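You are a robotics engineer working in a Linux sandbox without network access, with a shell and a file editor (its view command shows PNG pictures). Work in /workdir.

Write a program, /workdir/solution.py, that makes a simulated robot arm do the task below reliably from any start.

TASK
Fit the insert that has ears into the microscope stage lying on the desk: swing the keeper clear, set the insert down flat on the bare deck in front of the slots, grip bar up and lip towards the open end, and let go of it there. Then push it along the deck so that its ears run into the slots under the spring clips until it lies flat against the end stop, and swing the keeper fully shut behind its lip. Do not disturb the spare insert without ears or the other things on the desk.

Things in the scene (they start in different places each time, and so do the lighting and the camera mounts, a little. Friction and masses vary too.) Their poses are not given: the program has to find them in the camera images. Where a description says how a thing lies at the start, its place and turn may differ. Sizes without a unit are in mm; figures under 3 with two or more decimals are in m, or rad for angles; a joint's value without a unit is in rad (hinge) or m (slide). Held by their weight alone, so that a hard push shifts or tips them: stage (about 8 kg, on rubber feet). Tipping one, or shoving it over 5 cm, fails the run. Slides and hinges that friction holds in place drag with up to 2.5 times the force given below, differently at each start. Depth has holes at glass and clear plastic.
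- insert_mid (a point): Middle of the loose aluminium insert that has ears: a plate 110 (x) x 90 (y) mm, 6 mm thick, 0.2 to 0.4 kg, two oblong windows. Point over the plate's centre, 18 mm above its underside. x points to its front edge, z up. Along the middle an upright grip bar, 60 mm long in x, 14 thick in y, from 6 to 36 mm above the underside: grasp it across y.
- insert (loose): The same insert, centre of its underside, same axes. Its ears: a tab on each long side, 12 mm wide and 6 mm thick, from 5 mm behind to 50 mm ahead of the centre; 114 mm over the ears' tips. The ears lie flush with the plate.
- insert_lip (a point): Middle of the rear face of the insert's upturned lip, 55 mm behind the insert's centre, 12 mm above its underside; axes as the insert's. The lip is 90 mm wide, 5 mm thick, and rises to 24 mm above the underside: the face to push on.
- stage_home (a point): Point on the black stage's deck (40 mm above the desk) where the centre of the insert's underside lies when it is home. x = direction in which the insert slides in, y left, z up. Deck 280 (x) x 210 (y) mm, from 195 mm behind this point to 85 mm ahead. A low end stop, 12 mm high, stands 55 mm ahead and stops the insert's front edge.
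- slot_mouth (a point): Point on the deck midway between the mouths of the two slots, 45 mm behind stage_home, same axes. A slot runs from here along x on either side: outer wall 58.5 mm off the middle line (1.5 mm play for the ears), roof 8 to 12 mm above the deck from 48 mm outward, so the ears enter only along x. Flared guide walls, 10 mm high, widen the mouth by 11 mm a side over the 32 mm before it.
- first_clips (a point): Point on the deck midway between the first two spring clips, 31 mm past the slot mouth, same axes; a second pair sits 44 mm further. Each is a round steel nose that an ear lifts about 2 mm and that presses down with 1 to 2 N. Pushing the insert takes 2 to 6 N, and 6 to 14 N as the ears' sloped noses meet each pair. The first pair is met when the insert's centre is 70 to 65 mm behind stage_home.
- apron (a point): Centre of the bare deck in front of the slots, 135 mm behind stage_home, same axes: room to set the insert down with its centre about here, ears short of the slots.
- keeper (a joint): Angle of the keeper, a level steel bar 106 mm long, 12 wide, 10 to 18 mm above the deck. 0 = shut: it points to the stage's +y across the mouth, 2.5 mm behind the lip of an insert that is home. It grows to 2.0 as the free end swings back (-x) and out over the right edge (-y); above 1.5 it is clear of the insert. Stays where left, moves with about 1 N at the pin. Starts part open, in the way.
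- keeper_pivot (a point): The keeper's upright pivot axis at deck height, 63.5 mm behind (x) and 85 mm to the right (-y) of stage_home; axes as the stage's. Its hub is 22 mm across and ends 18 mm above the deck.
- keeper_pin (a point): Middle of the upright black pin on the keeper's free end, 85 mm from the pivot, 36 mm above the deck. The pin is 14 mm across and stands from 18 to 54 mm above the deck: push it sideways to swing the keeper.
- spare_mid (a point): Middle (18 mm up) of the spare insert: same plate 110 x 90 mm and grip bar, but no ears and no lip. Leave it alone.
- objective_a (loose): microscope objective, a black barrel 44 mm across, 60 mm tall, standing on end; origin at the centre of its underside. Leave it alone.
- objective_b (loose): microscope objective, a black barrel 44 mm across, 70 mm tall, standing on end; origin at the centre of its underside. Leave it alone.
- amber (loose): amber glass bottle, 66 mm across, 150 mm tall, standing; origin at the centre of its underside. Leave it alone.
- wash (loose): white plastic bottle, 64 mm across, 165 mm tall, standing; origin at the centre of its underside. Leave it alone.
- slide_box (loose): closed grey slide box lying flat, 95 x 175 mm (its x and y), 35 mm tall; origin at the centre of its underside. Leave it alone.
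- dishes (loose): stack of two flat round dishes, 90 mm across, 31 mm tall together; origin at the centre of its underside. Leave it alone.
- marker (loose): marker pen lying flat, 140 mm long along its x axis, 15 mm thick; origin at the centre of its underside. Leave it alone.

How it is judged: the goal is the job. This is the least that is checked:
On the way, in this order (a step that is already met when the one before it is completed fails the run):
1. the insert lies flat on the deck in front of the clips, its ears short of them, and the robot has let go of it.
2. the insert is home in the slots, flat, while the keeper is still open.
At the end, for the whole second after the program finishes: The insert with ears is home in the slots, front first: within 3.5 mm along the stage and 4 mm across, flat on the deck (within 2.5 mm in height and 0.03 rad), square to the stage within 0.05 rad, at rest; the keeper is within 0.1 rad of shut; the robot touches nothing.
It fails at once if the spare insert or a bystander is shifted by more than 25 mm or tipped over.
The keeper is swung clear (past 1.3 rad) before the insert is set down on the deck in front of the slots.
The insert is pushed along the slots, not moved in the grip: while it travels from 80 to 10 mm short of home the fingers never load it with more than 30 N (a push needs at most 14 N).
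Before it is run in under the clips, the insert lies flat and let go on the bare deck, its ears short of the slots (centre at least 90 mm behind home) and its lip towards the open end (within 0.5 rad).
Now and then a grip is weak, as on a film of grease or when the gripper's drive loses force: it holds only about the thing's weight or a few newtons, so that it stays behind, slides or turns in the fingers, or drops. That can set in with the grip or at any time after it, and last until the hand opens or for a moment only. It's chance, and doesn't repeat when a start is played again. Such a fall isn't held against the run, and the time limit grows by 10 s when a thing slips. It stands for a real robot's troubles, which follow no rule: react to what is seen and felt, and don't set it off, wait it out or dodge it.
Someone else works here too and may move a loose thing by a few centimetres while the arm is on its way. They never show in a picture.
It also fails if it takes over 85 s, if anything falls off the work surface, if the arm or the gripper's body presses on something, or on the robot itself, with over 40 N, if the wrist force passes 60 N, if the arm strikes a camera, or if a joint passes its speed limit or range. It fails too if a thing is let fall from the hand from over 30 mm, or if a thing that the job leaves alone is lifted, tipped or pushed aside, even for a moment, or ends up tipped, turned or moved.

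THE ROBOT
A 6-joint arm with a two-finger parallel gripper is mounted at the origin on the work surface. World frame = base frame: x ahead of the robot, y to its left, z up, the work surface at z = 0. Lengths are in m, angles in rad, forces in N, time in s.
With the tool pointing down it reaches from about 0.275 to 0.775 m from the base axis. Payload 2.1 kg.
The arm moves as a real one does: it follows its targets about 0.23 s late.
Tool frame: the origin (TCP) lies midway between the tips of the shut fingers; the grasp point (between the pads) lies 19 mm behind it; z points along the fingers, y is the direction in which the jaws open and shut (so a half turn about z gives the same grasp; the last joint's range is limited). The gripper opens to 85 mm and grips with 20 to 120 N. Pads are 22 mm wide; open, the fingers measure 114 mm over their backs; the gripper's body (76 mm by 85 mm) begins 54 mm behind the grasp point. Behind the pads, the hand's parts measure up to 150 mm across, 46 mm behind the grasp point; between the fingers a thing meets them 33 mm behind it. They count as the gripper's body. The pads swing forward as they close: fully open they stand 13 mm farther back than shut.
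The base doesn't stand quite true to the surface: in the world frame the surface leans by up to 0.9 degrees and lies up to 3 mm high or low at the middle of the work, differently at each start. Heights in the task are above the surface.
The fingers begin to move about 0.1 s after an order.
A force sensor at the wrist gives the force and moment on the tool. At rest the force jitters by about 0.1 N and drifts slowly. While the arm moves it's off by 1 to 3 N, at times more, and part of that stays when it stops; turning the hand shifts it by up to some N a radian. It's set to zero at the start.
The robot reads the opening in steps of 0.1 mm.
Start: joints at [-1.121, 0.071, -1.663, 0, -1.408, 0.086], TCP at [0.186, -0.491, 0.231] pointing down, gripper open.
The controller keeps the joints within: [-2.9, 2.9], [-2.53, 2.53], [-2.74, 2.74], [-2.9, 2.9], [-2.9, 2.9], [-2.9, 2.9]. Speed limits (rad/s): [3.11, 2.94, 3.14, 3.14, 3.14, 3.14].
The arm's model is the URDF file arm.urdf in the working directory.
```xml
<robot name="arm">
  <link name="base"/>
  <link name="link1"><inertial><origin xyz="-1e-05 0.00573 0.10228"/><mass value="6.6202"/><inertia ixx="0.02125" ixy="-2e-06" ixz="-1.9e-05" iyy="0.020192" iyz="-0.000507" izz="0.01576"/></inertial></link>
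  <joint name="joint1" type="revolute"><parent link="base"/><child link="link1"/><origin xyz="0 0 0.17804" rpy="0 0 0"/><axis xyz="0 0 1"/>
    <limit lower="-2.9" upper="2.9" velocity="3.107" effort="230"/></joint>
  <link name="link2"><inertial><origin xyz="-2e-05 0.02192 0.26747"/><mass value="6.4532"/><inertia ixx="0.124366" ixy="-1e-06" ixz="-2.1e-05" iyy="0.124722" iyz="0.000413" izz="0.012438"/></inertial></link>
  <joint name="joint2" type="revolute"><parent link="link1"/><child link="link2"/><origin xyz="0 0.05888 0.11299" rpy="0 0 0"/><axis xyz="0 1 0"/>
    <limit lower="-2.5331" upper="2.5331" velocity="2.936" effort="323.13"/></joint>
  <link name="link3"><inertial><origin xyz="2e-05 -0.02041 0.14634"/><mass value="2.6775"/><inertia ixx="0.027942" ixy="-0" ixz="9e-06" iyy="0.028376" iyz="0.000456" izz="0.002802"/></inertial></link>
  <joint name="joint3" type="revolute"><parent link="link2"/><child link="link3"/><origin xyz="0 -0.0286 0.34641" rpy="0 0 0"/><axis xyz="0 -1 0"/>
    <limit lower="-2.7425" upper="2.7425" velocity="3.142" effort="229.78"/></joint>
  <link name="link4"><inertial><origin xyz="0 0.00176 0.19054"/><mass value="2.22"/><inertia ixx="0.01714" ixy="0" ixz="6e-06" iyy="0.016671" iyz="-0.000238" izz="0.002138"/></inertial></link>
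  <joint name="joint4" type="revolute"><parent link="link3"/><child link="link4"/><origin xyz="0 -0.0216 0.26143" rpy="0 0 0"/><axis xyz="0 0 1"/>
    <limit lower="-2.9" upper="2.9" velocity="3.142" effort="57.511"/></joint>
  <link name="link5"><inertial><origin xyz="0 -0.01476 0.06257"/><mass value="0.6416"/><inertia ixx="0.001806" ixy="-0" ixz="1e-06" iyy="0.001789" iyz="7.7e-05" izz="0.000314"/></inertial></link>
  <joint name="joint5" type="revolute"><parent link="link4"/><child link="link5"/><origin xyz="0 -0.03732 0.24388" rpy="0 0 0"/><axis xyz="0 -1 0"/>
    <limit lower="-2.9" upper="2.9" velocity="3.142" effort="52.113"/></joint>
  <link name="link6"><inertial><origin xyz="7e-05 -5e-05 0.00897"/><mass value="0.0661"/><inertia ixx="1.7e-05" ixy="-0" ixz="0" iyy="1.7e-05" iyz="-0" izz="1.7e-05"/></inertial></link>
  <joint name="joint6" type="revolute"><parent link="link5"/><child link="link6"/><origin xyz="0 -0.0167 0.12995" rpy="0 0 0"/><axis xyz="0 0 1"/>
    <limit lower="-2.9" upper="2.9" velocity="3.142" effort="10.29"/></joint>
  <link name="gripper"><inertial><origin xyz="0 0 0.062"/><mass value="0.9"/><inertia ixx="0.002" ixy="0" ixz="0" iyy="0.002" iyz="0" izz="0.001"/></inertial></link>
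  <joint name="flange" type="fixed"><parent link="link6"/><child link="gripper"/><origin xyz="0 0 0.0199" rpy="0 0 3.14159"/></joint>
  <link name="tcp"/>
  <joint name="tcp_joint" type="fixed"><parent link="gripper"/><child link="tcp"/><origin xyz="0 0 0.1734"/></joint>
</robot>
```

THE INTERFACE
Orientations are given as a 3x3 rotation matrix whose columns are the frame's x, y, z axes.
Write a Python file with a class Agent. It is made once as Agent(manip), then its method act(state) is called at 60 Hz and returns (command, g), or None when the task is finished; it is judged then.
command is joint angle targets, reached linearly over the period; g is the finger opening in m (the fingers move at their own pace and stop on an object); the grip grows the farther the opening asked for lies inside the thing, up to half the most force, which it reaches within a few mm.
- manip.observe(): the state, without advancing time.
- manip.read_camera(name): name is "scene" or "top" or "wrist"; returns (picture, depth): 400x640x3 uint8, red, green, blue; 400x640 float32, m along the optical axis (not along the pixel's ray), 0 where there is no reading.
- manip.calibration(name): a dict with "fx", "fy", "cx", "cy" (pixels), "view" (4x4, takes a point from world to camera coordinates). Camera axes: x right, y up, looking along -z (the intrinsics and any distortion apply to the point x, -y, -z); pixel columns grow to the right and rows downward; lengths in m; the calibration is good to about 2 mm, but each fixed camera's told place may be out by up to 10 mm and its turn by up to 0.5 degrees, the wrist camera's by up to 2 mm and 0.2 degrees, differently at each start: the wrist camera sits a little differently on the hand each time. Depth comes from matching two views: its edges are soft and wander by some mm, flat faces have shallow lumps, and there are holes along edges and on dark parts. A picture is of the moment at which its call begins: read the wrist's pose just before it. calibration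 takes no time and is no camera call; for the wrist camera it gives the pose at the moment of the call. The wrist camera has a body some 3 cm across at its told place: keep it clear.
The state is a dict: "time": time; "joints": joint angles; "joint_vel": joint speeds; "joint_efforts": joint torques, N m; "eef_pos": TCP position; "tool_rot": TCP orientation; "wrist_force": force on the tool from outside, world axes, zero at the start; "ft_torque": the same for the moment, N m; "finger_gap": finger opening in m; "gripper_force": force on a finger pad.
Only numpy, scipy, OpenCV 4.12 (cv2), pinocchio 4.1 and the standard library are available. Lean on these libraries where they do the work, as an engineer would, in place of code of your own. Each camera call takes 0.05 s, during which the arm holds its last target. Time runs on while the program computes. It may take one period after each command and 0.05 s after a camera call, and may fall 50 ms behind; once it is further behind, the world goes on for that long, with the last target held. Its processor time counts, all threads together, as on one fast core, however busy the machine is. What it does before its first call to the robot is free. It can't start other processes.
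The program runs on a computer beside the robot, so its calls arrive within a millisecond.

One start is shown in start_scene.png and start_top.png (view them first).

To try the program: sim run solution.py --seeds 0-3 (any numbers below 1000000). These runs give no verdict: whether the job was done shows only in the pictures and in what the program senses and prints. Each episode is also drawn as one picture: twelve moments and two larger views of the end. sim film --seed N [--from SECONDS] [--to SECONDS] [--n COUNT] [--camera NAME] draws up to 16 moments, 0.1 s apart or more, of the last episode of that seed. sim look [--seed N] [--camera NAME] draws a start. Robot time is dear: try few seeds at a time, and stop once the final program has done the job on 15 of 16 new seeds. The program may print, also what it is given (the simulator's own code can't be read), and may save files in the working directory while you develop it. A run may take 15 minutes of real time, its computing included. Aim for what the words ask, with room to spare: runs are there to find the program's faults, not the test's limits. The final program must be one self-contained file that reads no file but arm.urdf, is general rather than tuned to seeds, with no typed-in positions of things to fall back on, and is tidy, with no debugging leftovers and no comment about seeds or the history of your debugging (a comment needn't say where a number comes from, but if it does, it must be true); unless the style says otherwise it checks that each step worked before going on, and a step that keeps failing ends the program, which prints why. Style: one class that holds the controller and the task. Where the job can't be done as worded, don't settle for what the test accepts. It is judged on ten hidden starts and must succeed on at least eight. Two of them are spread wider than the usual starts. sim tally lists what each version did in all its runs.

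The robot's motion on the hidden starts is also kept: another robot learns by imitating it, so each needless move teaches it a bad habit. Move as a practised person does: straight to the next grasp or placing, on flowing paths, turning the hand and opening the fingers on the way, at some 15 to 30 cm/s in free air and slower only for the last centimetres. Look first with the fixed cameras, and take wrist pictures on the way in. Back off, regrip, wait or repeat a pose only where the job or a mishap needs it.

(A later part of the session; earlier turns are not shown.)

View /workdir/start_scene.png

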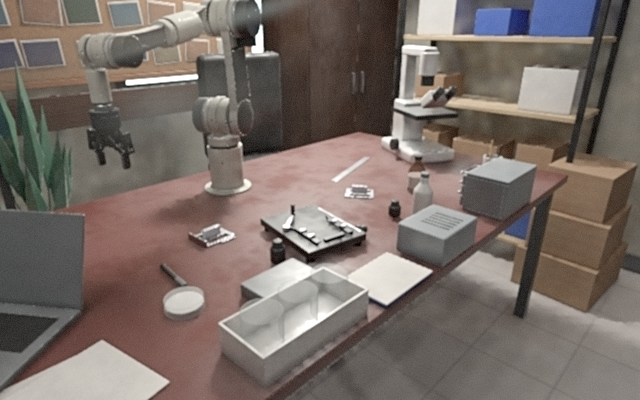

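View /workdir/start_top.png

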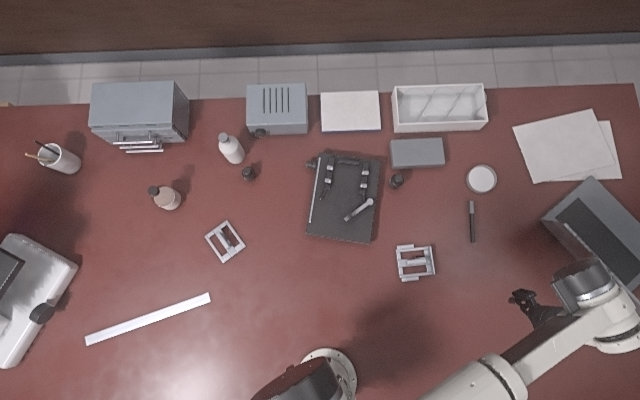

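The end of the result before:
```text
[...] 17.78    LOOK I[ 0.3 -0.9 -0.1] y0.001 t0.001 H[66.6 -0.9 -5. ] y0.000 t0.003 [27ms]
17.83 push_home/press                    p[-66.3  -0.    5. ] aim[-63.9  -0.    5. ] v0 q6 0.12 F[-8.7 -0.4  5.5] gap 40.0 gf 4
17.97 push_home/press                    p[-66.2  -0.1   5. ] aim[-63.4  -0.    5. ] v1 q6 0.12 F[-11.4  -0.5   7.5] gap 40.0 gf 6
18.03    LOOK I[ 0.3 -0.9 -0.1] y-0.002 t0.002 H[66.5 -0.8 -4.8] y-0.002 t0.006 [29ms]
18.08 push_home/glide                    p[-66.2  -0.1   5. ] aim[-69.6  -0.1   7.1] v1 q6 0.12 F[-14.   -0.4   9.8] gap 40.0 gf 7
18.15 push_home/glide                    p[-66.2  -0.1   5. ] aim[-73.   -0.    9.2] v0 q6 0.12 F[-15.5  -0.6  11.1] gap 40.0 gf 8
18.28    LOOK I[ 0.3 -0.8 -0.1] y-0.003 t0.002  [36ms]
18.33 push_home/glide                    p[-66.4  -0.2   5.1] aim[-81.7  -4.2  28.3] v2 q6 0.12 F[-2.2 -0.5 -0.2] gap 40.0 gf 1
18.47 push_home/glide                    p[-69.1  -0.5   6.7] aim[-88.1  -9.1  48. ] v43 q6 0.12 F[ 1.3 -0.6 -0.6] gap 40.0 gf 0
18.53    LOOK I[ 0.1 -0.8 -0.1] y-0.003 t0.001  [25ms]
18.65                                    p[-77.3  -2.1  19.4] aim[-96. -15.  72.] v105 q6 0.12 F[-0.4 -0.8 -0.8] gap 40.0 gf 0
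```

```bash
cd /workdir; python - <<'E'
s=open('solution.py').read()
def rep(a,b):
    global s
    assert s.count(a)==1,a
    s=s.replace(a,b)
def between(a,b,new):
    global s
    i=s.index(a); j=s.index(b,i) if b else len(s)
    s=s[:i]+new+s[j:]
rep("PIN_GAP = 0.018 ","PIN_GAP = 0.016 ")
rep("0.09, 0.004 ","0.09, 0.008 ")
rep("LOOK_PERIOD = 0.25\nKNOCK = 25.0","LOOK_PERIOD = 0.29\nKNOCK = 32.0")
rep("left / 0.4","left / 0.25")
rep("""        return self.solve_joints(self.smoothing @ np.array(self.trail)), self.opening
""","""        trail = np.array(self.trail)
        target = self.smoothing @ trail
        if self.now + DT >= self.next_look:      # this target is held during the coming picture
            target += 1.5 * self.smoothing[1:] @ np.diff(trail, axis=0)
        return self.solve_joints(target), self.opening
""")
rep("""        self.next_look = 0.0
""","""        self.laid_down = False   # the insert has been seen lying free, short of the slots
        self.next_look = 0.0
""")
between("        if self.in_hand is not None:\n            self.insert = hand @","    def part_of_stage",'''        local = into(self.stage, cloud)
        by_stage = raised & np.all(np.abs(local - STAGE[0].mean(1))[..., :2] < (0.170, 0.135), axis=2)

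        if self.insert is not None:
            if self.in_hand is not None:
                self.insert = hand @ self.in_hand
            loose = raised & (np.linalg.norm(cloud - self.insert[:3, 3], axis=2)
                              < (0.2 if self.searching else 0.1))
            loose[loose & by_stage] = ~self.part_of_stage(local[loose & by_stage])
            insert = self.find_insert(cloud, loose, agreement)
            if insert is not None:
                self.insert, self.seen["insert"] = insert, taken
                if self.in_hand is not None:
                    self.in_hand = relative(hand, insert)
            by_stage[by_stage] = ~self.part_of_insert(into(self.insert, cloud[by_stage]))

        if by_stage.sum() > 2500:
            flat = by_stage & (np.abs(local[..., 2]) < 0.003)
            inner = flat & (cv2.erode(flat.astype(np.uint8), square, iterations=2) > 0)
            edges = by_stage & ~inner & (np.abs(local[..., 2]) < 0.022)
            known = self.seen["stage"] > 0
            stage = fit_model(STAGE, self.stage, np.vstack([thin(cloud[inner], 300), thin(cloud[edges], 1200)]),
                              0.006 if known else 0.03, 6 if known else 12)
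            confirmed, refuted = agreement(self.stage_samples, stage)
            if confirmed > 0.3 and refuted < 0.05 * confirmed:
                self.stage, self.desk, self.seen["stage"] = stage, desk, taken
            angle = self.keeper_angle(into(self.stage, cloud[by_stage]))
            if angle is not None and self.seen["stage"] > 0:
                self.keeper, self.seen["keeper"] = angle, taken

    @staticmethod
    def part_of_insert(points):
        """Which points, given in the insert's frame, lie on the insert."""
        x, y, z = points.T
        return (z > 0.002) & (z < top_height(INSERT + (-0.002, 0.002), x, y))

''')
rep("""        grown = STAGE + np.array([[-0.003, 0.003], [-0.003, 0.003], [0, 0.003]])
""","")
rep("top_height(grown, x, y)","top_height(STAGE + (-0.003, 0.003), x, y)")
rep("""        if on_bar.sum() < 20 or np.ptp(radius[on_bar]) < 0.02:
""","""        if on_bar.sum() < 20 or radius[on_bar].min() > 0.038 or radius[on_bar].max() < 0.06:
""")
between("    def by_pin(",None,'''    def by_pin(self, angle, lead, height):
        """Hand frame `lead` from the keeper's pin, in the sense of opening, with the flat back of
        a finger to the pin and the camera over the bar."""
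        return self.stage @ frame(*PIVOT, 0, angle) @ frame(-lead, PIN_RADIUS, height, -np.pi / 2)

    def insert_place(self):
        """Where the insert is believed to be: "home", "deck" (fit to be pushed) or "elsewhere"."""
        if self.insert is None:
            return "elsewhere"
        pose = relative(self.stage, self.insert)
        (x, _, z), nose = pose[:3, 3], pose @ frame(0.05)
        if (abs(z) > 0.003 or tilt_of(pose) > 0.04 or abs(nose[1, 3]) > 0.007 or abs(yaw_of(pose)) > 0.12
                or x < -0.165 or (x > -0.1 and not self.laid_down)):
            return "elsewhere"
        return "home" if x > -0.002 else "deck"

    def next_step(self):
        if self.in_hand is not None:
            return self.place_insert
        place = self.insert_place()
        if place == "home":
            return self.shut_keeper if self.keeper > KEEPER_SHUT else None
        if self.keeper < KEEPER_CLEAR:
            return self.open_keeper
        return self.push_home if place == "deck" else self.grasp_insert

    def run(self):
        try:
            self.survey()
        except Setback as reason:
            print(f"Giving up: {reason}.")
            return
        tries = Counter()
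        while (step := self.next_step()) is not None:
            tries[step] += 1
            if tries[step] > TRIES:
                print(f"Giving up: {step.__name__} did not work in {TRIES} tries.")
                return
            try:
                yield from step()
            except Setback as reason:
                print(f"{self.now:.1f} s, {step.__name__}: {reason}.")
                yield from self.recover()
        print(f"Done after {self.now:.1f} s: the insert is home and the keeper is shut.")

    def recover(self):
        """Give way to any load on the hand, and look afresh for an insert that is no longer held."""
        load = np.linalg.norm(self.force)
        if load > 10:
            self.aim[:3] += 0.010 * self.force / load
        if self.in_hand is not None and not 0.008 < self.state["finger_gap"] < 0.02:
            self.in_hand, self.opening = None, OPENING
            self.insert = self.on_desk(*self.insert[:2, 3], yaw_of(self.insert))
        self.searching = self.in_hand is None
        self.next_look = self.now + 0.2
        for _ in range(36):
            yield

    def swing(self, start, end, lead):
        """Lead the fingers along the pin's circle from one keeper angle to another."""
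        for angle in np.linspace(start, end, int(abs(end - start) / (SWING_RATE * DT)) + 2):
            self.advance(self.by_pin(angle, lead, AT_PIN), FAST)
            yield from self.tick()

    def open_keeper(self):
        started, self.opening = self.now, 0.0
        yield from self.rise_to(OVER_PIN, BRISK)
        yield from self.glide(lambda: self.by_pin(self.keeper - 0.13, -PIN_GAP, OVER_PIN + 0.025), FAST)
        yield from self.confirm("keeper", started)
        yield from self.glide(lambda: self.by_pin(self.keeper - 0.13, -PIN_GAP, AT_PIN), BRISK)
        yield from self.swing(self.keeper - 0.13, KEEPER_OPEN, -PIN_GAP)
        swung = self.now
        yield from self.glide(lambda: self.by_pin(KEEPER_OPEN, -PIN_GAP - 0.004, OVER_PIN + 0.015), 0.11)
        yield from self.confirm("keeper", swung + 0.3)

    def grasp_insert(self):
        def over(height):
            return lambda: self.insert @ frame(z=height)

        self.opening = OPENING
        if self.insert is None:
            self.spot_insert(self.top_view())
            if self.insert is None:
                raise Setback("the top camera shows no insert with a lip")
        aside = np.linalg.norm(into(self.insert, self.aim[:3])[:2])
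        if aside > 0.03 or self.seen["insert"] < self.now - LOOK_PERIOD - 0.1:
            yield from self.rise_to(OVER_PIN, BRISK)
            yield from self.glide(over(HOVER), FAST)
        self.searching = True
        yield from self.confirm("insert", self.now - LOOK_PERIOD - 0.1)
        if self.insert_place() != "elsewhere":
            return
        yield from self.glide(over(OVER_BAR), BRISK)
        self.searching = False
        yield from self.glide(over(AT_BAR), SLOW)
        self.next_look = np.inf
        yield from self.settle(0.004)
        self.opening = 0.0
        yield from self.wait(lambda: self.state["gripper_force"] > 30, 0.8)
        self.in_hand, self.next_look = frame(z=-AT_BAR), self.now + 0.1

    def place_insert(self):
        def holding(height):
            return lambda: self.on_stage(APRON_X, 0, height) @ np.linalg.inv(self.in_hand)

        route = np.linspace(into(self.stage, self.hand[:3, 3])[:2], (APRON_X, 0), 30)
        pin_spot = into(self.stage, self.by_pin(self.keeper, 0, 0)[:3, 3])[:2]
        height = 0.070 if np.linalg.norm(route - pin_spot, axis=1).min() < 0.085 else 0.045
        yield from self.rise_to(height + AT_BAR, BRISK)
        yield from self.glide(holding(height), FAST)
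        yield from self.press(holding(0), -self.stage[:3, 2], BRISK, 4.0)
        self.in_hand, self.opening = None, OPENING
        yield from self.wait(lambda: self.state["finger_gap"] > 0.018, 1.0)
        released = self.now
        yield from self.glide(lambda: self.insert @ frame(z=OVER_LIP + 0.004), SLOW)
        yield from self.confirm("insert", released)

    def push_home(self):
        def behind(height):
            return lambda: self.on_stage(into(self.stage, self.insert[:3, 3])[0] - LIP_GAP - 0.012, 0, height)

        self.opening, self.laid_down, self.searching = OPENING, True, False
        yield from self.rise_to(OVER_LIP, SLOW)
        yield from self.glide(behind(OVER_LIP + 0.004), BRISK)
        yield from self.glide(behind(AT_LIP), SLOW)
        contact = into(self.stage, self.insert[:3, 3])[0] - LIP_GAP
        yield from self.glide(lambda: self.on_stage(min(contact + 0.018, -0.075), 0, AT_LIP), PUSH)
        self.in_hand = frame(LIP_GAP, 0, -AT_LIP)
        try:
            yield from self.press(lambda: self.on_stage(-self.in_hand[0, 3], 0, AT_LIP), self.stage[:3, 0], PUSH, 10.0)
        finally:
            self.in_hand = None
        pushed = self.now
        yield from self.glide(lambda: self.on_stage(-LIP_GAP - 0.010, 0, AT_LIP + 0.006), PUSH)
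        yield from self.glide(lambda: self.on_stage(-LIP_GAP - 0.030, -0.015, OVER_PIN), BRISK)
        yield from self.confirm("insert", pushed)

    def shut_keeper(self):
        self.opening = 0.0
        yield from self.rise_to(OVER_PIN, BRISK)
        yield from self.glide(lambda: self.by_pin(self.keeper + 0.13, PIN_GAP, OVER_PIN + 0.004), 0.22)
        yield from self.glide(lambda: self.by_pin(self.keeper + 0.13, PIN_GAP, AT_PIN), SLOW)
        yield from self.swing(self.keeper + 0.13, min(self.keeper, 0.3), PIN_GAP)
        yield from self.press(lambda: self.by_pin(0, PIN_GAP, AT_PIN), self.stage[:3, 0], SLOW, 5.0)
        yield from self.glide(lambda: self.by_pin(0, PIN_GAP + 0.008, AT_PIN + 0.004), PUSH)
        yield from self.glide(lambda: self.by_pin(0, PIN_GAP + 0.012, OVER_PIN + 0.020), BRISK)
        yield from self.settle(0.005)
        yield from self.confirm("keeper", self.now - LOOK_PERIOD - 0.1)
        yield from self.confirm("insert", self.now - LOOK_PERIOD - 0.1)
''')
rep("FAST, BRISK, SLOW, CREEP = 0.27, 0.16, 0.09, 0.008   # m/s\nTURN_RATE = 1.9                                      # rad/s","FAST, BRISK, SLOW, PUSH, CREEP = 0.27, 0.16, 0.09, 0.06, 0.008   # m/s\nTURN_RATE, SWING_RATE = 1.9, 1.3                                 # rad/s")
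open('solution.py','w').write(s)
E
./go.sh 2; python an.py 2 0 99 12
```

```text
seed 2: ran (21.97 s, 0.33 s of it while the program computed)
  peaks (forces smoothed over 0.04 s; joint_speed as a share of its limit): {'wrist_N': 17.3, 'joint_speed': 0.55}; upsets: ['insert was moved 19 mm at 4.8 s']
  printed:
    Done after 20.7 s: the insert is home and the keeper is shut.
seed 2 drawn, picture: /workdir/pics/film_16_2.png
0.15 open_keeper/glide                  p[-323.8 -475.   197.1] aim[-322.  -471.   196.2] v-26 q6 0.09 F[-0. -0.  0.] gap 85.4 gf 0
0.50    LOOK I[-115.  -297.6  -40.2] y-2.981 t0.002  [19ms]
0.73 open_keeper/glide                  p[-323.5 -474.1  196.6] aim[-294.3 -410.8  183.1] v27 q6 0.09 F[-0.  -0.9  0.2] gap 66.2 gf 0
0.80    LOOK I[-115.  -297.3  -40.1] y-2.986 t0.002  [22ms]
0.98 open_keeper/glide                  p[-309.7 -444.1  189.9] aim[-266.6 -350.7  169.9] v217 q6 0.13 F[-1.  -0.4  2.2] gap 28.2 gf 0
1.10    LOOK S[ 2.8 -1.3  0.2] -0.005 K 1.106 I[-112.9 -293.6  -40.1] y-3.004 t0.004  [35ms]
1.23 open_keeper/glide                  p[-282.7 -387.5  178.5] aim[-239.5 -290.3  156.5] v263 q6 0.20 F[-0.7 -1.6  0.5] gap 0.0 gf 0
1.40    LOOK S[ 2.1 -1.4  0.1] -0.009 K 1.108 I[-111.3 -293.8  -40.1] y-3.002 t0.002  [21ms]
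1.48 open_keeper/glide                  p[-255.4 -327.9  165.4] aim[-213.  -229.8  142.9] v281 q6 0.29 F[ 1.5 -0.2 -2.5] gap 0.0 gf 0
1.68 open_keeper/glide                  p[-234.1 -279.9  154.7] aim[-191.8 -181.3  132.1] v271 q6 0.36 F[ 0.4 -0.6 -1.2] gap 0.0 gf 0
1.70    LOOK S[ 0.9 -1.1  0.1] -0.006 K 1.084 I[-111.5 -293.5  -39.9] y-3.005 t0.001  [23ms]
1.93 open_keeper/glide                  p[-207.6 -219.5  141.5] aim[-165.4 -120.7  118.6] v268 q6 0.46 F[-2.6 -0.9 -0.4] gap 0.0 gf 0
2.00    LOOK S[-0.6 -1.1 -0. ] -0.007 K 1.064 I[-109.7 -294.2  -39.9] y-2.995 t0.003  [30ms]
2.18 open_keeper/glide                  p[-181.6 -158.8  127.8] aim[-139.3  -59.9  105.2] v264 q6 0.55 F[ 0.2  3.2 -0.4] gap 0.0 gf 0
2.30    LOOK S[-1.9 -0.9 -0. ] -0.007 K 1.038 I[-109.  -294.1  -40.1] y-2.987 t0.004  [26ms]
2.43 open_keeper/glide                  p[-155.6  -97.9  114.2] aim[-122.7  -20.1   83.5] v266 q6 0.64 F[-1.1 -0.   0.3] gap 0.0 gf 0
2.60    LOOK S[-2.3 -0.7  0. ] -0.005 K 1.014 I[-109.2 -294.   -40.1] y-3.003 t0.002  [25ms]
2.68 open_keeper/glide                  p[-131.9  -41.6   99. ] aim[-121.9  -19.1   43.6] v216 q6 0.74 F[-0.7  0.  -0.1] gap 0.0 gf 0
2.75 open_keeper/swing                  p[-128.2  -31.8   92.5] aim[-121.5  -18.7   38. ] v168 q6 0.76 F[-0.1  2.  -1.1] gap 0.0 gf 0
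2.88 open_keeper/swing                  p[-123.6  -23.2   75.8] aim[-132.1  -29.1   38. ] v146 q6 0.78 F[-1.2  0.7 -0.3] gap 0.0 gf 0
2.90    LOOK S[-2.4 -0.8 -0.1] -0.007 K 1.005  [33ms]
3.13 open_keeper/swing                  p[-125.7  -22.6   44.4] aim[-146.6  -52.7   37.9] v84 q6 0.75 F[0.9 0.4 0.2] gap 0.0 gf 0
3.20    LOOK S[-2.2 -1.1 -0.2] -0.002 K 1.022  [28ms]
3.38 open_keeper/swing                  p[-138.3  -38.1   38. ] aim[-152.2  -80.8   37.8] v100 q6 0.48 F[-0.7  2.8  3.2] gap -0.0 gf 1
3.42 open_keeper/glide                  p[-140.   -41.1   38. ] aim[-152.3  -82.5   39.7] v104 q6 0.43 F[-0.8  3.2  3.2] gap -0.0 gf 1
3.50    LOOK S[-1.6 -1.4  0. ] -0.005 K 1.370  [25ms]
3.63 open_keeper/glide                  p[-148.9  -63.2   37.6] aim[-152.5  -80.5   63.4] v107 q6 0.11 F[-2.4  1.6  1.6] gap -0.0 gf 1
3.80    LOOK S[-0.4 -2.1  0. ] 0.007 K 1.653 I[-115.1 -292.9  -39.7] y-3.014 t0.004  [28ms]
3.88 grasp_insert/glide                 p[-153.5  -79.    46.9] aim[-150.2  -83.    86.8] v87 q6 -0.11 F[-0.9  1.1  0.2] gap -0.0 gf 0
4.08 grasp_insert/glide                 p[-152.4  -79.9   67.5] aim[-145.8 -108.8   86.6] v110 q6 -0.14 F[ 0.8 -0.6 -0.1] gap 13.3 gf 0
4.10    LOOK S[-0.8 -2.7  0.1] -0.004 K 1.681 I[-111.6 -293.5  -39.9] y-3.000 t0.002  [23ms]
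4.33 grasp_insert/glide                 p[-148.3  -91.2   84.9] aim[-140.3 -141.1   86.4] v100 q6 -0.01 F[ 1.3  1.2 -0.5] gap 40.0 gf 0
4.40    LOOK S[-1.5 -1.9  0.1] -0.003 K 1.700 I[-111.2 -294.   -39.8] y-3.004 t0.002  [28ms]
4.58 grasp_insert/glide                 p[-143.3 -120.6   87. ] aim[-134.7 -173.3   86.1] v125 q6 0.35 F[-0.4  0.1 -0.3] gap 40.0 gf 0
4.70    LOOK S[-2.3 -1.1 -0. ] -0.007 K 1.725 I[-108.6 -293.9  -39.9] y-3.002 t0.002  [26ms]
4.83 grasp_insert/glide                 p[-137.7 -152.7   87. ] aim[-129.1 -205.2   85.9] v130 q6 0.75 F[1.2 1.4 0.2] gap 40.0 gf 0
5.00    LOOK S[-0.7 -0.5 -0. ] -0.007  [22ms]
5.08 grasp_insert/glide                 p[-132.1 -184.7   86.8] aim[-123.4 -237.    85.6] v135 q6 1.17 F[ 0.6 -0.  -2.8] gap 40.0 gf 0
5.28 grasp_insert/glide                 p[-127.7 -210.1   86.6] aim[-118.8 -262.4   85.5] v130 q6 1.50 F[ 0.3  0.1 -0.4] gap 40.0 gf 0
5.30    LOOK  [21ms]
5.53 grasp_insert/glide                 p[-122.  -241.9   86.3] aim[-113.1 -294.1   85.2] v129 q6 1.92 F[-2.4 -0.3  0.3] gap 40.0 gf 0
5.55 grasp_insert/confirm/wait          p[-121.6 -244.    86.3] aim[-113.1 -294.1   85.2] v129 q6 1.95 F[-1.9  0.1  0.4] gap 40.0 gf 0
5.60    LOOK I[ -88.1 -299.   -39.9] y-3.002 t0.003  [29ms]
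5.65 grasp_insert/glide                 p[-119.3 -256.8   86.3] aim[-109.7 -294.9   75.1] v130 q6 2.12 F[-1.1  0.4 -0.9] gap 40.0 gf 0
5.78 grasp_insert/glide                 p[-116.3 -273.5   86. ] aim[-102.8 -296.4   55. ] v119 q6 2.33 F[-0.3 -0.5  0.9] gap 40.0 gf 0
5.90    LOOK K 1.778 I[ -87.1 -300.1  -39.8] y-3.000 t0.003  [30ms]
6.03 grasp_insert/glide                 p[-109.4 -292.6   74.8] aim[ -89.9 -300.1   20.1] v109 q6 2.57 F[-1.9  0.   2. ] gap 40.0 gf 0
6.20    LOOK K 1.795 I[ -87.  -300.   -39.9] y-3.000 t0.003  [25ms]
6.28 grasp_insert/glide                 p[ -98.1 -298.    41.4] aim[ -89.9 -300.    -2.4] v154 q6 2.61 F[-0.3 -1.2 -0.4] gap 40.0 gf 0
6.48 grasp_insert/glide                 p[ -91.9 -299.8   17.2] aim[ -89.9 -300.   -20.4] v103 q6 2.61 F[-0.2  0.7  0.5] gap 40.0 gf 0
6.50    LOOK I[ -86.8 -300.6  -40. ] y-2.996 t0.004  [22ms]
6.60 grasp_insert/settle/wait           p[ -89.8 -300.3    6.8] aim[ -89.6 -300.6  -29. ] v88 q6 2.61 F[-0.3 -1.7 -0.3] gap 40.0 gf 0
6.73 grasp_insert/settle/wait           p[ -89.4 -300.3   -5.3] aim[ -89.6 -300.6  -29. ] v93 q6 2.61 F[ 1.1  0.5 -0.9] gap 40.0 gf 0
6.93 grasp_insert/settle/wait           p[ -89.7 -300.2  -21.9] aim[ -89.6 -300.6  -29. ] v64 q6 2.61 F[-0.3 -0.1  0.5] gap 40.0 gf 0
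7.00 grasp_insert/wait                  p[ -89.8 -300.1  -25.1] aim[ -89.6 -300.6  -29. ] v40 q6 2.61 F[ 0.3 -0.4 -0. ] gap 40.0 gf 0
7.13 grasp_insert/wait                  p[ -89.5 -300.3  -27.7] aim[ -89.6 -300.6  -29. ] v9 q6 2.60 F[-0.1 -0.3  0. ] gap 36.4 gf 0
7.30 place_insert/rise_to               p[ -89.1 -300.4  -28.1] aim[ -89.6 -300.6  -26.3] v13 q6 2.60 F[-0.  -2.   3.9] gap 12.8 gf 61
7.33 place_insert/rise_to               p[ -89.1 -300.5  -28.1] aim[ -89.6 -300.6  -21. ] v0 q6 2.60 F[-2.9  1.5 15.7] gap 12.8 gf 63
7.40    LOOK I[ -86.6 -300.6  -40. ] y-3.000 t0.003 H[  0.3  -0.  -11.9] y-0.005 t0.002 [20ms]
7.58 place_insert/rise_to               p[ -89.3 -300.4  -27.8] aim[ -89.6 -300.6   19. ] v14 q6 2.60 F[ 0.  -0.7 -2.5] gap 12.8 gf 61
7.70    LOOK I[ -88.9 -299.5  -34.5] y-2.996 t0.007 H[  0.4  -0.3 -12.1] y-0.000 t0.002 [24ms]
7.83 place_insert/rise_to               p[ -90.1 -300.1   -4.6] aim[ -89.6 -300.6   59. ] v157 q6 2.60 F[-0.6 -3.  -3.2] gap 12.8 gf 61
7.98 place_insert/glide                 p[ -89.1 -300.4   18.9] aim[ -90.1 -297.4   80.4] v158 q6 2.60 F[-1.3 -0.1 -1.8] gap 12.8 gf 61
8.00    LOOK I[ -86.5 -300.6    9.6] y-2.993 t0.006 H[  0.3   0.  -12. ] y0.003 t0.001 [22ms]
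8.08 place_insert/glide                 p[ -89.2 -300.5   34.8] aim[ -93.  -278.3   80.5] v162 q6 2.60 F[-1.1  0.2 -1.9] gap 12.8 gf 61
8.28 place_insert/glide                 p[ -89.8 -298.8   63.9] aim[ -98.9 -240.1   80.7] v128 q6 2.58 F[-1.4 -1.5 -2.4] gap 12.8 gf 61
8.30    LOOK K 1.786 I[ -87.6 -298.1   53.8] y-2.949 t0.007 H[  0.5  -0.  -12. ] y0.008 t0.003 [24ms]
8.53 place_insert/glide                 p[ -93.7 -269.3   79.9] aim[-106.3 -192.2   81. ] v176 q6 2.33 F[ 2.4  0.5 -2.4] gap 12.8 gf 61
8.60    LOOK K 1.775 I[ -93.6 -257.4   68.9] y-2.556 t0.006 H[  0.2  -0.1 -12. ] y-0.000 t0.003 [27ms]
8.78 place_insert/glide                 p[-101.  -222.9   82.1] aim[-113.7 -144.5   81.2] v188 q6 1.95 F[-0.1 -1.7 -2.9] gap 12.8 gf 61
8.90    LOOK I[-101.9 -201.4   70.3] y-1.990 t0.004 H[  0.3   0.5 -12. ] y0.009 t0.002 [23ms]
9.03 place_insert/glide                 p[-108.3 -175.1   82.5] aim[-121.   -96.7   81.5] v191 q6 1.56 F[-0.7 -0.4 -3.3] gap 12.8 gf 61
9.20    LOOK I[-111.2 -144.1   70.6] y-1.428 t0.001 H[  0.3   0.1 -12.1] y0.002 t0.002 [30ms]
9.28 place_insert/glide                 p[-115.5 -127.4   82.7] aim[-128.4  -49.    81.8] v202 q6 1.18 F[ 0.7 -1.3 -3. ] gap 12.8 gf 61
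9.48 place_insert/glide                 p[-121.3  -89.4   82.9] aim[-134.3  -11.    82. ] v195 q6 0.87 F[ 0.   0.1 -4.2] gap 12.8 gf 61
9.50    LOOK S[-1.9 -0.4  0. ] -0.004 I[-119.   -86.5   70.8] y-0.874 t0.004 H[  0.4   0.3 -12.1] y-0.012 t0.004 [31ms]
9.58 place_insert/press                 p[-124.3  -70.1   83. ] aim[-137.3   -0.1   79.4] v202 q6 0.72 F[ 1.8 -1.4 -4.4] gap 12.8 gf 61
9.73 place_insert/press                 p[-128.5  -41.8   83.2] aim[-137.3   -0.1   55.4] v189 q6 0.50 F[ 1.8 -1.9 -3.7] gap 12.8 gf 61
9.80    LOOK S[-1.8 -1.6  0.1] -0.001 I[-128.4  -28.9   71. ] y-0.299 t0.001 H[  0.3  -0.4 -12. ] y0.004 t0.003 [29ms]
9.98 place_insert/press                 p[-134.2   -7.1   75.8] aim[-137.2   -0.6   27.5] v105 q6 0.22 F[-0.6  0.5 -1.1] gap 12.8 gf 61
10.10    LOOK S[-1.9 -2.7  0.1] -0.009 K 1.662 I[-132.5   -1.6   50.9] y-0.009 t0.000 H[  0.5  -0.6 -12. ] y0.005 t0.003 [31ms]
10.23 place_insert/press                 p[-136.5   -1.5   44.6] aim[-137.3   -0.9   17.5] v127 q6 0.16 F[-0.7 -1.2 -2.7] gap 12.8 gf 61
10.40    LOOK S[-1.8 -3.   0. ] -0.004 K 1.647 I[-135.2    0.5   17.5] y0.010 t0.005 H[  0.1  -0.5 -12. ] y0.008 t0.002 [32ms]
10.48 place_insert/press                 p[-137.1   -1.2   24.5] aim[-137.2   -1.2   13.8] v51 q6 0.16 F[-0.6 -0.  -3.4] gap 12.8 gf 61
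10.68 place_insert/press                 p[-137.1   -1.    17.8] aim[-137.    -1.7   12.3] v23 q6 0.17 F[ 0.3  0.8 -3.1] gap 12.8 gf 61
10.70    LOOK S[-1.9 -3.  -0. ] -0.007 K 1.651 I[-134.9    0.9    5.6] y0.002 t0.002 H[  0.3  -0.1 -12. ] y0.003 t0.002 [31ms]
10.93 place_insert/press                 p[-137.1   -1.1   13.9] aim[-137.2   -1.9   10.3] v11 q6 0.17 F[ 0.1 -0.3 -2.8] gap 12.8 gf 61
11.00    LOOK S[-1.6 -2.9 -0.1] -0.007 K 1.656 I[-135.2    0.7    1.5] y-0.002 t0.003 H[  0.3  -0.1 -12. ] y0.002 t0.000 [39ms]
11.18 place_insert/press                 p[-137.1   -1.4   11.7] aim[-136.9   -1.8    8.4] v8 q6 0.17 F[ 0.2  0.2 -1.3] gap 12.8 gf 61
11.20 place_insert/wait                  p[-137.1   -1.4   11.6] aim[-137.1   -1.4   11.6] v6 q6 0.17 F[-1.5  1.3  7.6] gap 12.8 gf 62
11.30    LOOK S[-1.8 -3.2 -0. ] -0.010 K 1.658 I[-134.9    0.4   -0.1] y0.006 t0.002  [31ms]
11.35 place_insert/glide                 p[-136.9   -1.4   11.4] aim[-137.    -1.4   17.6] v4 q6 0.17 F[-0.  -0.3  0. ] gap 18.8 gf 0
11.43 place_insert/glide                 p[-136.9   -1.4   11.3] aim[-136.9   -1.4   25.1] v1 q6 0.17 F[-0.1  0.   0.3] gap 31.1 gf 0
11.60    LOOK S[-1.9 -3.2 -0.1] -0.008 K 1.651 I[-134.7    0.5   -0.2] y0.001 t0.004  [34ms]
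11.65 push_home/glide                    p[-138.1   -1.7   13. ] aim[-147.4   -1.4   37.6] v23 q6 0.17 F[ 0.1 -0.2 -0.9] gap 40.0 gf 0
11.68 push_home/glide                    p[-138.2   -1.7   14.5] aim[-152.8   -1.4   37.6] v50 q6 0.17 F[-0.5 -0.3 -0.8] gap 40.0 gf 0
11.88 push_home/glide                    p[-138.2   -1.5   28.6] aim[-184.8   -1.5   37.7] v76 q6 0.17 F[ 0.8 -0.7  0.5] gap 40.0 gf 0
11.90    LOOK S[-1.6 -2.8  0. ] -0.004 K 1.651 I[-135.1    0.6   -0.1] y-0.008 t0.002  [34ms]
12.13 push_home/glide                    p[-161.5   -1.4   37.1] aim[-214.8   -1.8   33.1] v139 q6 0.18 F[ 1.2  0.6 -1.4] gap 40.0 gf 0
12.20    LOOK S[-0.6 -2.9 -0. ] -0.002 K 1.644 I[-136.     0.9   -0.1] y-0.013 t0.002  [32ms]
12.38 push_home/glide                    p[-197.5   -1.4   38.2] aim[-214.6   -2.2   10.6] v123 q6 0.19 F[-0.7  0.5  0.8] gap 40.0 gf 0
12.50    LOOK K 1.649 I[-136.3    0.5   -0.2] y-0.009 t0.001  [40ms]
12.63 push_home/glide                    p[-212.    -1.7   24.6] aim[-203.6   -2.4    4.7] v89 q6 0.20 F[-0.3 -0.9  0.9] gap 40.0 gf 0
12.80    LOOK K 1.648 I[-136.1    0.7   -0.3] y-0.010 t0.002  [29ms]
12.88 push_home/glide                    p[-211.5   -2.4    7.2] aim[-188.6   -2.4    4.8] v49 q6 0.19 F[-0.7  1.  -0. ] gap 40.0 gf 0
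12.97 push_home/press                    p[-207.5   -2.4    5.6] aim[-183.6   -2.4    4.8] v54 q6 0.19 F[ 0.2 -0.2 -0.1] gap 40.0 gf 0
13.08 push_home/press                    p[-200.7   -2.5    5.1] aim[-176.6   -2.4    4.8] v59 q6 0.19 F[-0.   0.3 -0.1] gap 40.0 gf 0
13.10    LOOK K 1.646 I[-135.4    1.    -0.3] y-0.009 t0.003 H[63.8  1.  -5.6] y-0.010 t0.002 [38ms]
13.33 push_home/press                    p[-186.    -2.5    4.9] aim[-161.6   -2.5    4.8] v60 q6 0.18 F[-1.1  0.5  0.6] gap 40.0 gf 1
13.40    LOOK K 1.643 I[-117.9    1.2   -0.3] y0.001 t0.001 H[63.5  1.2 -5.4] y0.001 t0.001 [34ms]
13.58 push_home/press                    p[-170.8   -2.4    4.8] aim[-146.6   -2.5    4.8] v60 q6 0.18 F[-1.4 -0.7  0.3] gap 40.0 gf 1
13.70    LOOK S[-0.8 -2.2  0.1] 0.004 K 1.639 I[-99.2   1.2  -0.2] y-0.007 t0.002 H[63.7  1.2 -5.4] y-0.001 t0.001 [34ms]
13.83 push_home/press                    p[-155.7   -2.4    4.8] aim[-131.6   -2.5    4.8] v58 q6 0.17 F[-0.8 -0.6  1.1] gap 40.0 gf 1
14.00    LOOK S[-1.3 -2.1 -0. ] 0.008 K 1.630 I[-81.    1.4  -0.2] y-0.014 t0.001 H[63.6  1.2 -5.3] y-0.004 t0.002 [31ms]
14.08 push_home/press                    p[-140.8   -2.5    4.9] aim[-116.6   -2.5    4.8] v63 q6 0.16 F[-0.2  0.1  0. ] gap 40.0 gf 0
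14.28 push_home/press                    p[-129.    -2.4    4.9] aim[-104.6   -2.6    4.8] v60 q6 0.16 F[-1.3  0.3  0.1] gap 40.0 gf 0
14.30    LOOK S[-1.5 -2.9  0.1] -0.007 K 1.657 I[-62.8   1.2  -0.2] y0.005 t0.002 H[63.7  1.3 -5.2] y-0.001 t0.003 [34ms]
14.53 push_home/press                    p[-114.2   -2.5    4.9] aim[-89.6  -2.5   4.9] v60 q6 0.15 F[-4.5 -1.   1.9] gap 40.0 gf 2
14.60    LOOK S[-2.2 -2.7  0.1] -0.009 K 1.664 I[-44.5   1.1  -0.1] y0.006 t0.002 H[63.5  1.3 -5.1] y-0.004 t0.001 [33ms]
14.78 push_home/press                    p[-99.   -2.5   4.9] aim[-75.5  -2.3   4.9] v59 q6 0.15 F[-4.9 -0.4  4.3] gap 40.0 gf 2
14.90    LOOK S[-2.  -2.9  0.1] -0.007 I[-26.5   1.7  -0.3] y0.008 t0.001 H[63.5  1.5 -5.3] y0.003 t0.001 [39ms]
15.03 push_home/press                    p[-84.   -2.3   4.9] aim[-69.1  -2.3   4.9] v56 q6 0.15 F[-4.2 -0.7  4.5] gap 40.0 gf 2
15.20    LOOK S[-2.7 -2.8  0.1] -0.008 I[-10.6   1.3  -0.3] y-0.000 t0.004 H[63.4  1.3 -5.1] y-0.004 t0.003 [37ms]
15.28 push_home/press                    p[-73.6  -2.2   4.9] aim[-66.6  -2.3   4.9] v37 q6 0.15 F[-5.4  0.4  5.9] gap 40.0 gf 3
15.48 push_home/press                    p[-69.1  -2.2   4.8] aim[-65.   -2.2   4.9] v14 q6 0.15 F[-4.   0.   4.8] gap 40.0 gf 2
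15.50    LOOK S[-2.6 -2.6  0.1] -0.005 I[-2.9  1.2 -0.2] y-0.006 t0.002 H[63.4  1.3 -5.1] y-0.004 t0.001 [40ms]
15.73 push_home/press                    p[-66.4  -2.2   4.8] aim[-63.   -2.3   4.9] v9 q6 0.15 F[-3.2  0.4  2. ] gap 40.0 gf 2
15.80    LOOK S[-2.7 -2.7  0.1] -0.006 I[-0.1  1.4 -0.2] y-0.002 t0.002 H[63.6  1.5 -5.1] y-0.001 t0.002 [35ms]
15.88 push_home/glide                    p[-66.3  -2.3   4.8] aim[-67.2  -2.3   5.3] v1 q6 0.15 F[-11.7   1.6   8. ] gap 40.0 gf 6
15.98 push_home/glide                    p[-66.2  -2.3   4.8] aim[-72.6  -2.3   7.9] v0 q6 0.15 F[-14.1   2.1  11.5] gap 40.0 gf 7
16.10    LOOK S[-2.8 -2.7  0.1] -0.006 I[-0.   1.3 -0.2] y-0.005 t0.001  [39ms]
16.23 push_home/glide                    p[-67.   -2.5   5.2] aim[-85.4  -7.   30.6] v22 q6 0.15 F[ 0.9 -0.4  0.3] gap 40.0 gf 0
16.40    LOOK S[-2.6 -2.6  0.1] -0.007 I[-0.1  1.4 -0.2] y0.001 t0.002  [37ms]
16.48 push_home/glide                    p[-78.   -3.8  15.1] aim[-97.5 -15.8  67.7] v103 q6 0.15 F[ 0.4 -0.9 -0.4] gap 40.0 gf 0
16.53 shut_keeper/glide                  p[-80.3  -4.5  20. ] aim[-100.4  -20.1   72. ] v113 q6 0.15 F[-0.1 -0.8 -0.5] gap 40.0 gf 0
16.68 shut_keeper/glide                  p[-87.1  -8.7  38.9] aim[-114.1  -50.1   73.1] v150 q6 0.14 F[-1.4  0.  -1.1] gap 34.0 gf 0
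16.70    LOOK S[-2.5 -2.6  0.2] -0.008 K 1.660 I[-0.1  1.4 -0.2] y-0.002 t0.002  [38ms]
16.93 shut_keeper/glide                  p[-100.6  -25.6   67.2] aim[-137.2 -100.    75.1] v159 q6 0.08 F[ 0.1 -0.7  1.5] gap 0.1 gf 0
17.00    LOOK S[-2.2 -2.9  0.2] -0.007 K 1.664 I[-0.4  1.4 -0.2] y-0.004 t0.004  [34ms]
17.18 shut_keeper/glide                  p[-121.9  -69.2   74.4] aim[-146.1 -121.2   63.9] v210 q6 -0.09 F[-1.8 -1.4 -0.2] gap 0.0 gf 0
17.30    LOOK S[-1.3 -2.6  0.1] -0.004 K 1.693 I[-1.9  0.2 -0.4] y-0.015 t0.009  [30ms]
17.43 shut_keeper/glide                  p[-140.6 -110.6   73.5] aim[-144.3 -123.1   41.7] v121 q6 -0.25 F[-0.4 -0.2 -0.9] gap 0.0 gf 0
17.50 shut_keeper/swing                  p[-142.8 -115.8   70.6] aim[-143.8 -123.7   38. ] v84 q6 -0.28 F[ 0.1 -0.8 -0.6] gap 0.0 gf 0
17.60    LOOK S[-1.1 -3.   0.2] -0.006 K 1.688  [29ms]
17.68 shut_keeper/swing                  p[-144.5 -120.6   56.1] aim[-150.  -104.5   37.7] v96 q6 -0.31 F[-0.4 -0.6 -0.4] gap 0.0 gf 0
17.88 shut_keeper/swing                  p[-146.2 -119.4   41.5] aim[-151.5  -82.4   37.7] v59 q6 -0.27 F[ 0.  -0.4 -0.6] gap 0.0 gf 0
17.90    LOOK S[-0.6 -2.8  0. ] 0.001 K 1.679  [33ms]
18.13 shut_keeper/swing                  p[-150.6  -99.8   37.4] aim[-144.6  -56.1   37.7] v101 q6 0.01 F[-1.9 -1.5  2.2] gap -0.0 gf 1
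18.20    LOOK S[-1.4 -2.4 -0. ] -0.003 K 1.411 I[-1.3  0.8 -0.2] y-0.009 t0.004  [34ms]
18.38 shut_keeper/swing                  p[-149.6  -73.5   37. ] aim[-131.3  -31.3   37.7] v106 q6 0.37 F[-1.3 -2.8  2.1] gap -0.0 gf 1
18.50    LOOK S[-0.9 -1.6 -0.2] -0.003 K 1.033 I[-1.3  1.  -0.2] y-0.004 t0.002  [37ms]
18.63 shut_keeper/swing                  p[-140.7  -47.1   36.9] aim[-109.7  -12.6   37.7] v111 q6 0.75 F[-2.8 -0.7  0.9] gap -0.0 gf 1
18.70 shut_keeper/press                  p[-137.1  -40.7   37. ] aim[-103.5   -9.3   37.7] v109 q6 0.85 F[-2.1 -1.9  2.3] gap -0.0 gf 1
18.80    LOOK S[-1.7 -0.7 -0.1] 0.003 K 0.651 I[-0.4  0.9 -0.2] y-0.010 t0.003  [34ms]
18.88 shut_keeper/press                  p[-124.   -24.8   37. ] aim[-92.1  -5.1  37.8] v117 q6 1.12 F[-2.  -0.4 -0.9] gap -0.0 gf 1
19.08 shut_keeper/press                  p[-107.4  -12.4   36.9] aim[-86.3  -2.9  37.8] v92 q6 1.37 F[-2.6 -0.9  1.1] gap -0.0 gf 1
19.10    LOOK S[-0.9 -0.3 -0.1] -0.001 K 0.285 I[-0.3  1.  -0.2] y-0.007 t0.001  [33ms]
19.33 shut_keeper/press                  p[-92.7  -5.6  36.7] aim[-82.7  -1.2  37.9] v43 q6 1.57 F[-2.2 -1.9  2.2] gap -0.0 gf 1
19.40    LOOK S[-0.8 -0.3 -0.1] 0.003 K 0.086 I[-0.4  1.1 -0.2] y-0.016 t0.002  [27ms]
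19.58 shut_keeper/press                  p[-86.   -3.   36.8] aim[-80.7  -0.7  37.9] v21 q6 1.66 F[-2.5 -2.9 -0.7] gap -0.0 gf 1
19.70    LOOK S[-0.5 -0.2 -0.1] 0.002 K 0.015 I[-0.1  1.  -0.1] y-0.012 t0.002  [33ms]
19.80 shut_keeper/glide                  p[-84.   -1.8  37. ] aim[-84.6  -1.6  37.8] v3 q6 1.69 F[-7.8 -4.6 -0.5] gap -0.0 gf 4
19.83 shut_keeper/glide                  p[-83.9  -1.8  37. ] aim[-85.8  -1.1  39.3] v3 q6 1.69 F[-9.  -4.9  0. ] gap -0.0 gf 5
20.00    LOOK S[-0.4 -0.5 -0.2] 0.006 K 0.008 I[-0.   1.2 -0.1] y-0.015 t0.002  [34ms]
20.08 shut_keeper/glide                  p[-84.4  -1.8  37.1] aim[-90.3  -0.6  71.1] v10 q6 1.70 F[-2.7 -3.3 -1.1] gap -0.0 gf 1
20.23 shut_keeper/settle/wait            p[-85.9  -0.9  41.8] aim[-91.9  -1.   91.9] v67 q6 1.71 F[ 0.8  1.2 -1. ] gap 0.0 gf 0
20.28 shut_keeper/settle/wait            p[-87.   -0.7  45.8] aim[-91.9  -1.   91.9] v93 q6 1.71 F[ 0.1 -0.3 -1.2] gap 0.0 gf 0
20.30    LOOK S[-0.4  0.  -0. ] 0.004 K 0.009 I[-0.3  0.8 -0.2] y-0.013 t0.001  [29ms]
20.53 shut_keeper/settle/wait            p[-90.   -0.4  77.3] aim[-91.9  -1.   91.9] v119 q6 1.71 F[ 0.2 -0.2 -0.9] gap 0.0 gf 0
20.60    LOOK S[-0.  0. -0.] 0.000 K 0.021 I[-0.4  0.9 -0.2] y-0.007 t0.003  [29ms]
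20.67                                    p[-90.8  -0.4  87.6] aim[-91.9  -1.   91.9] v45 q6 1.71 F[0.4 0.5 0.5] gap 0.0 gf 0
```

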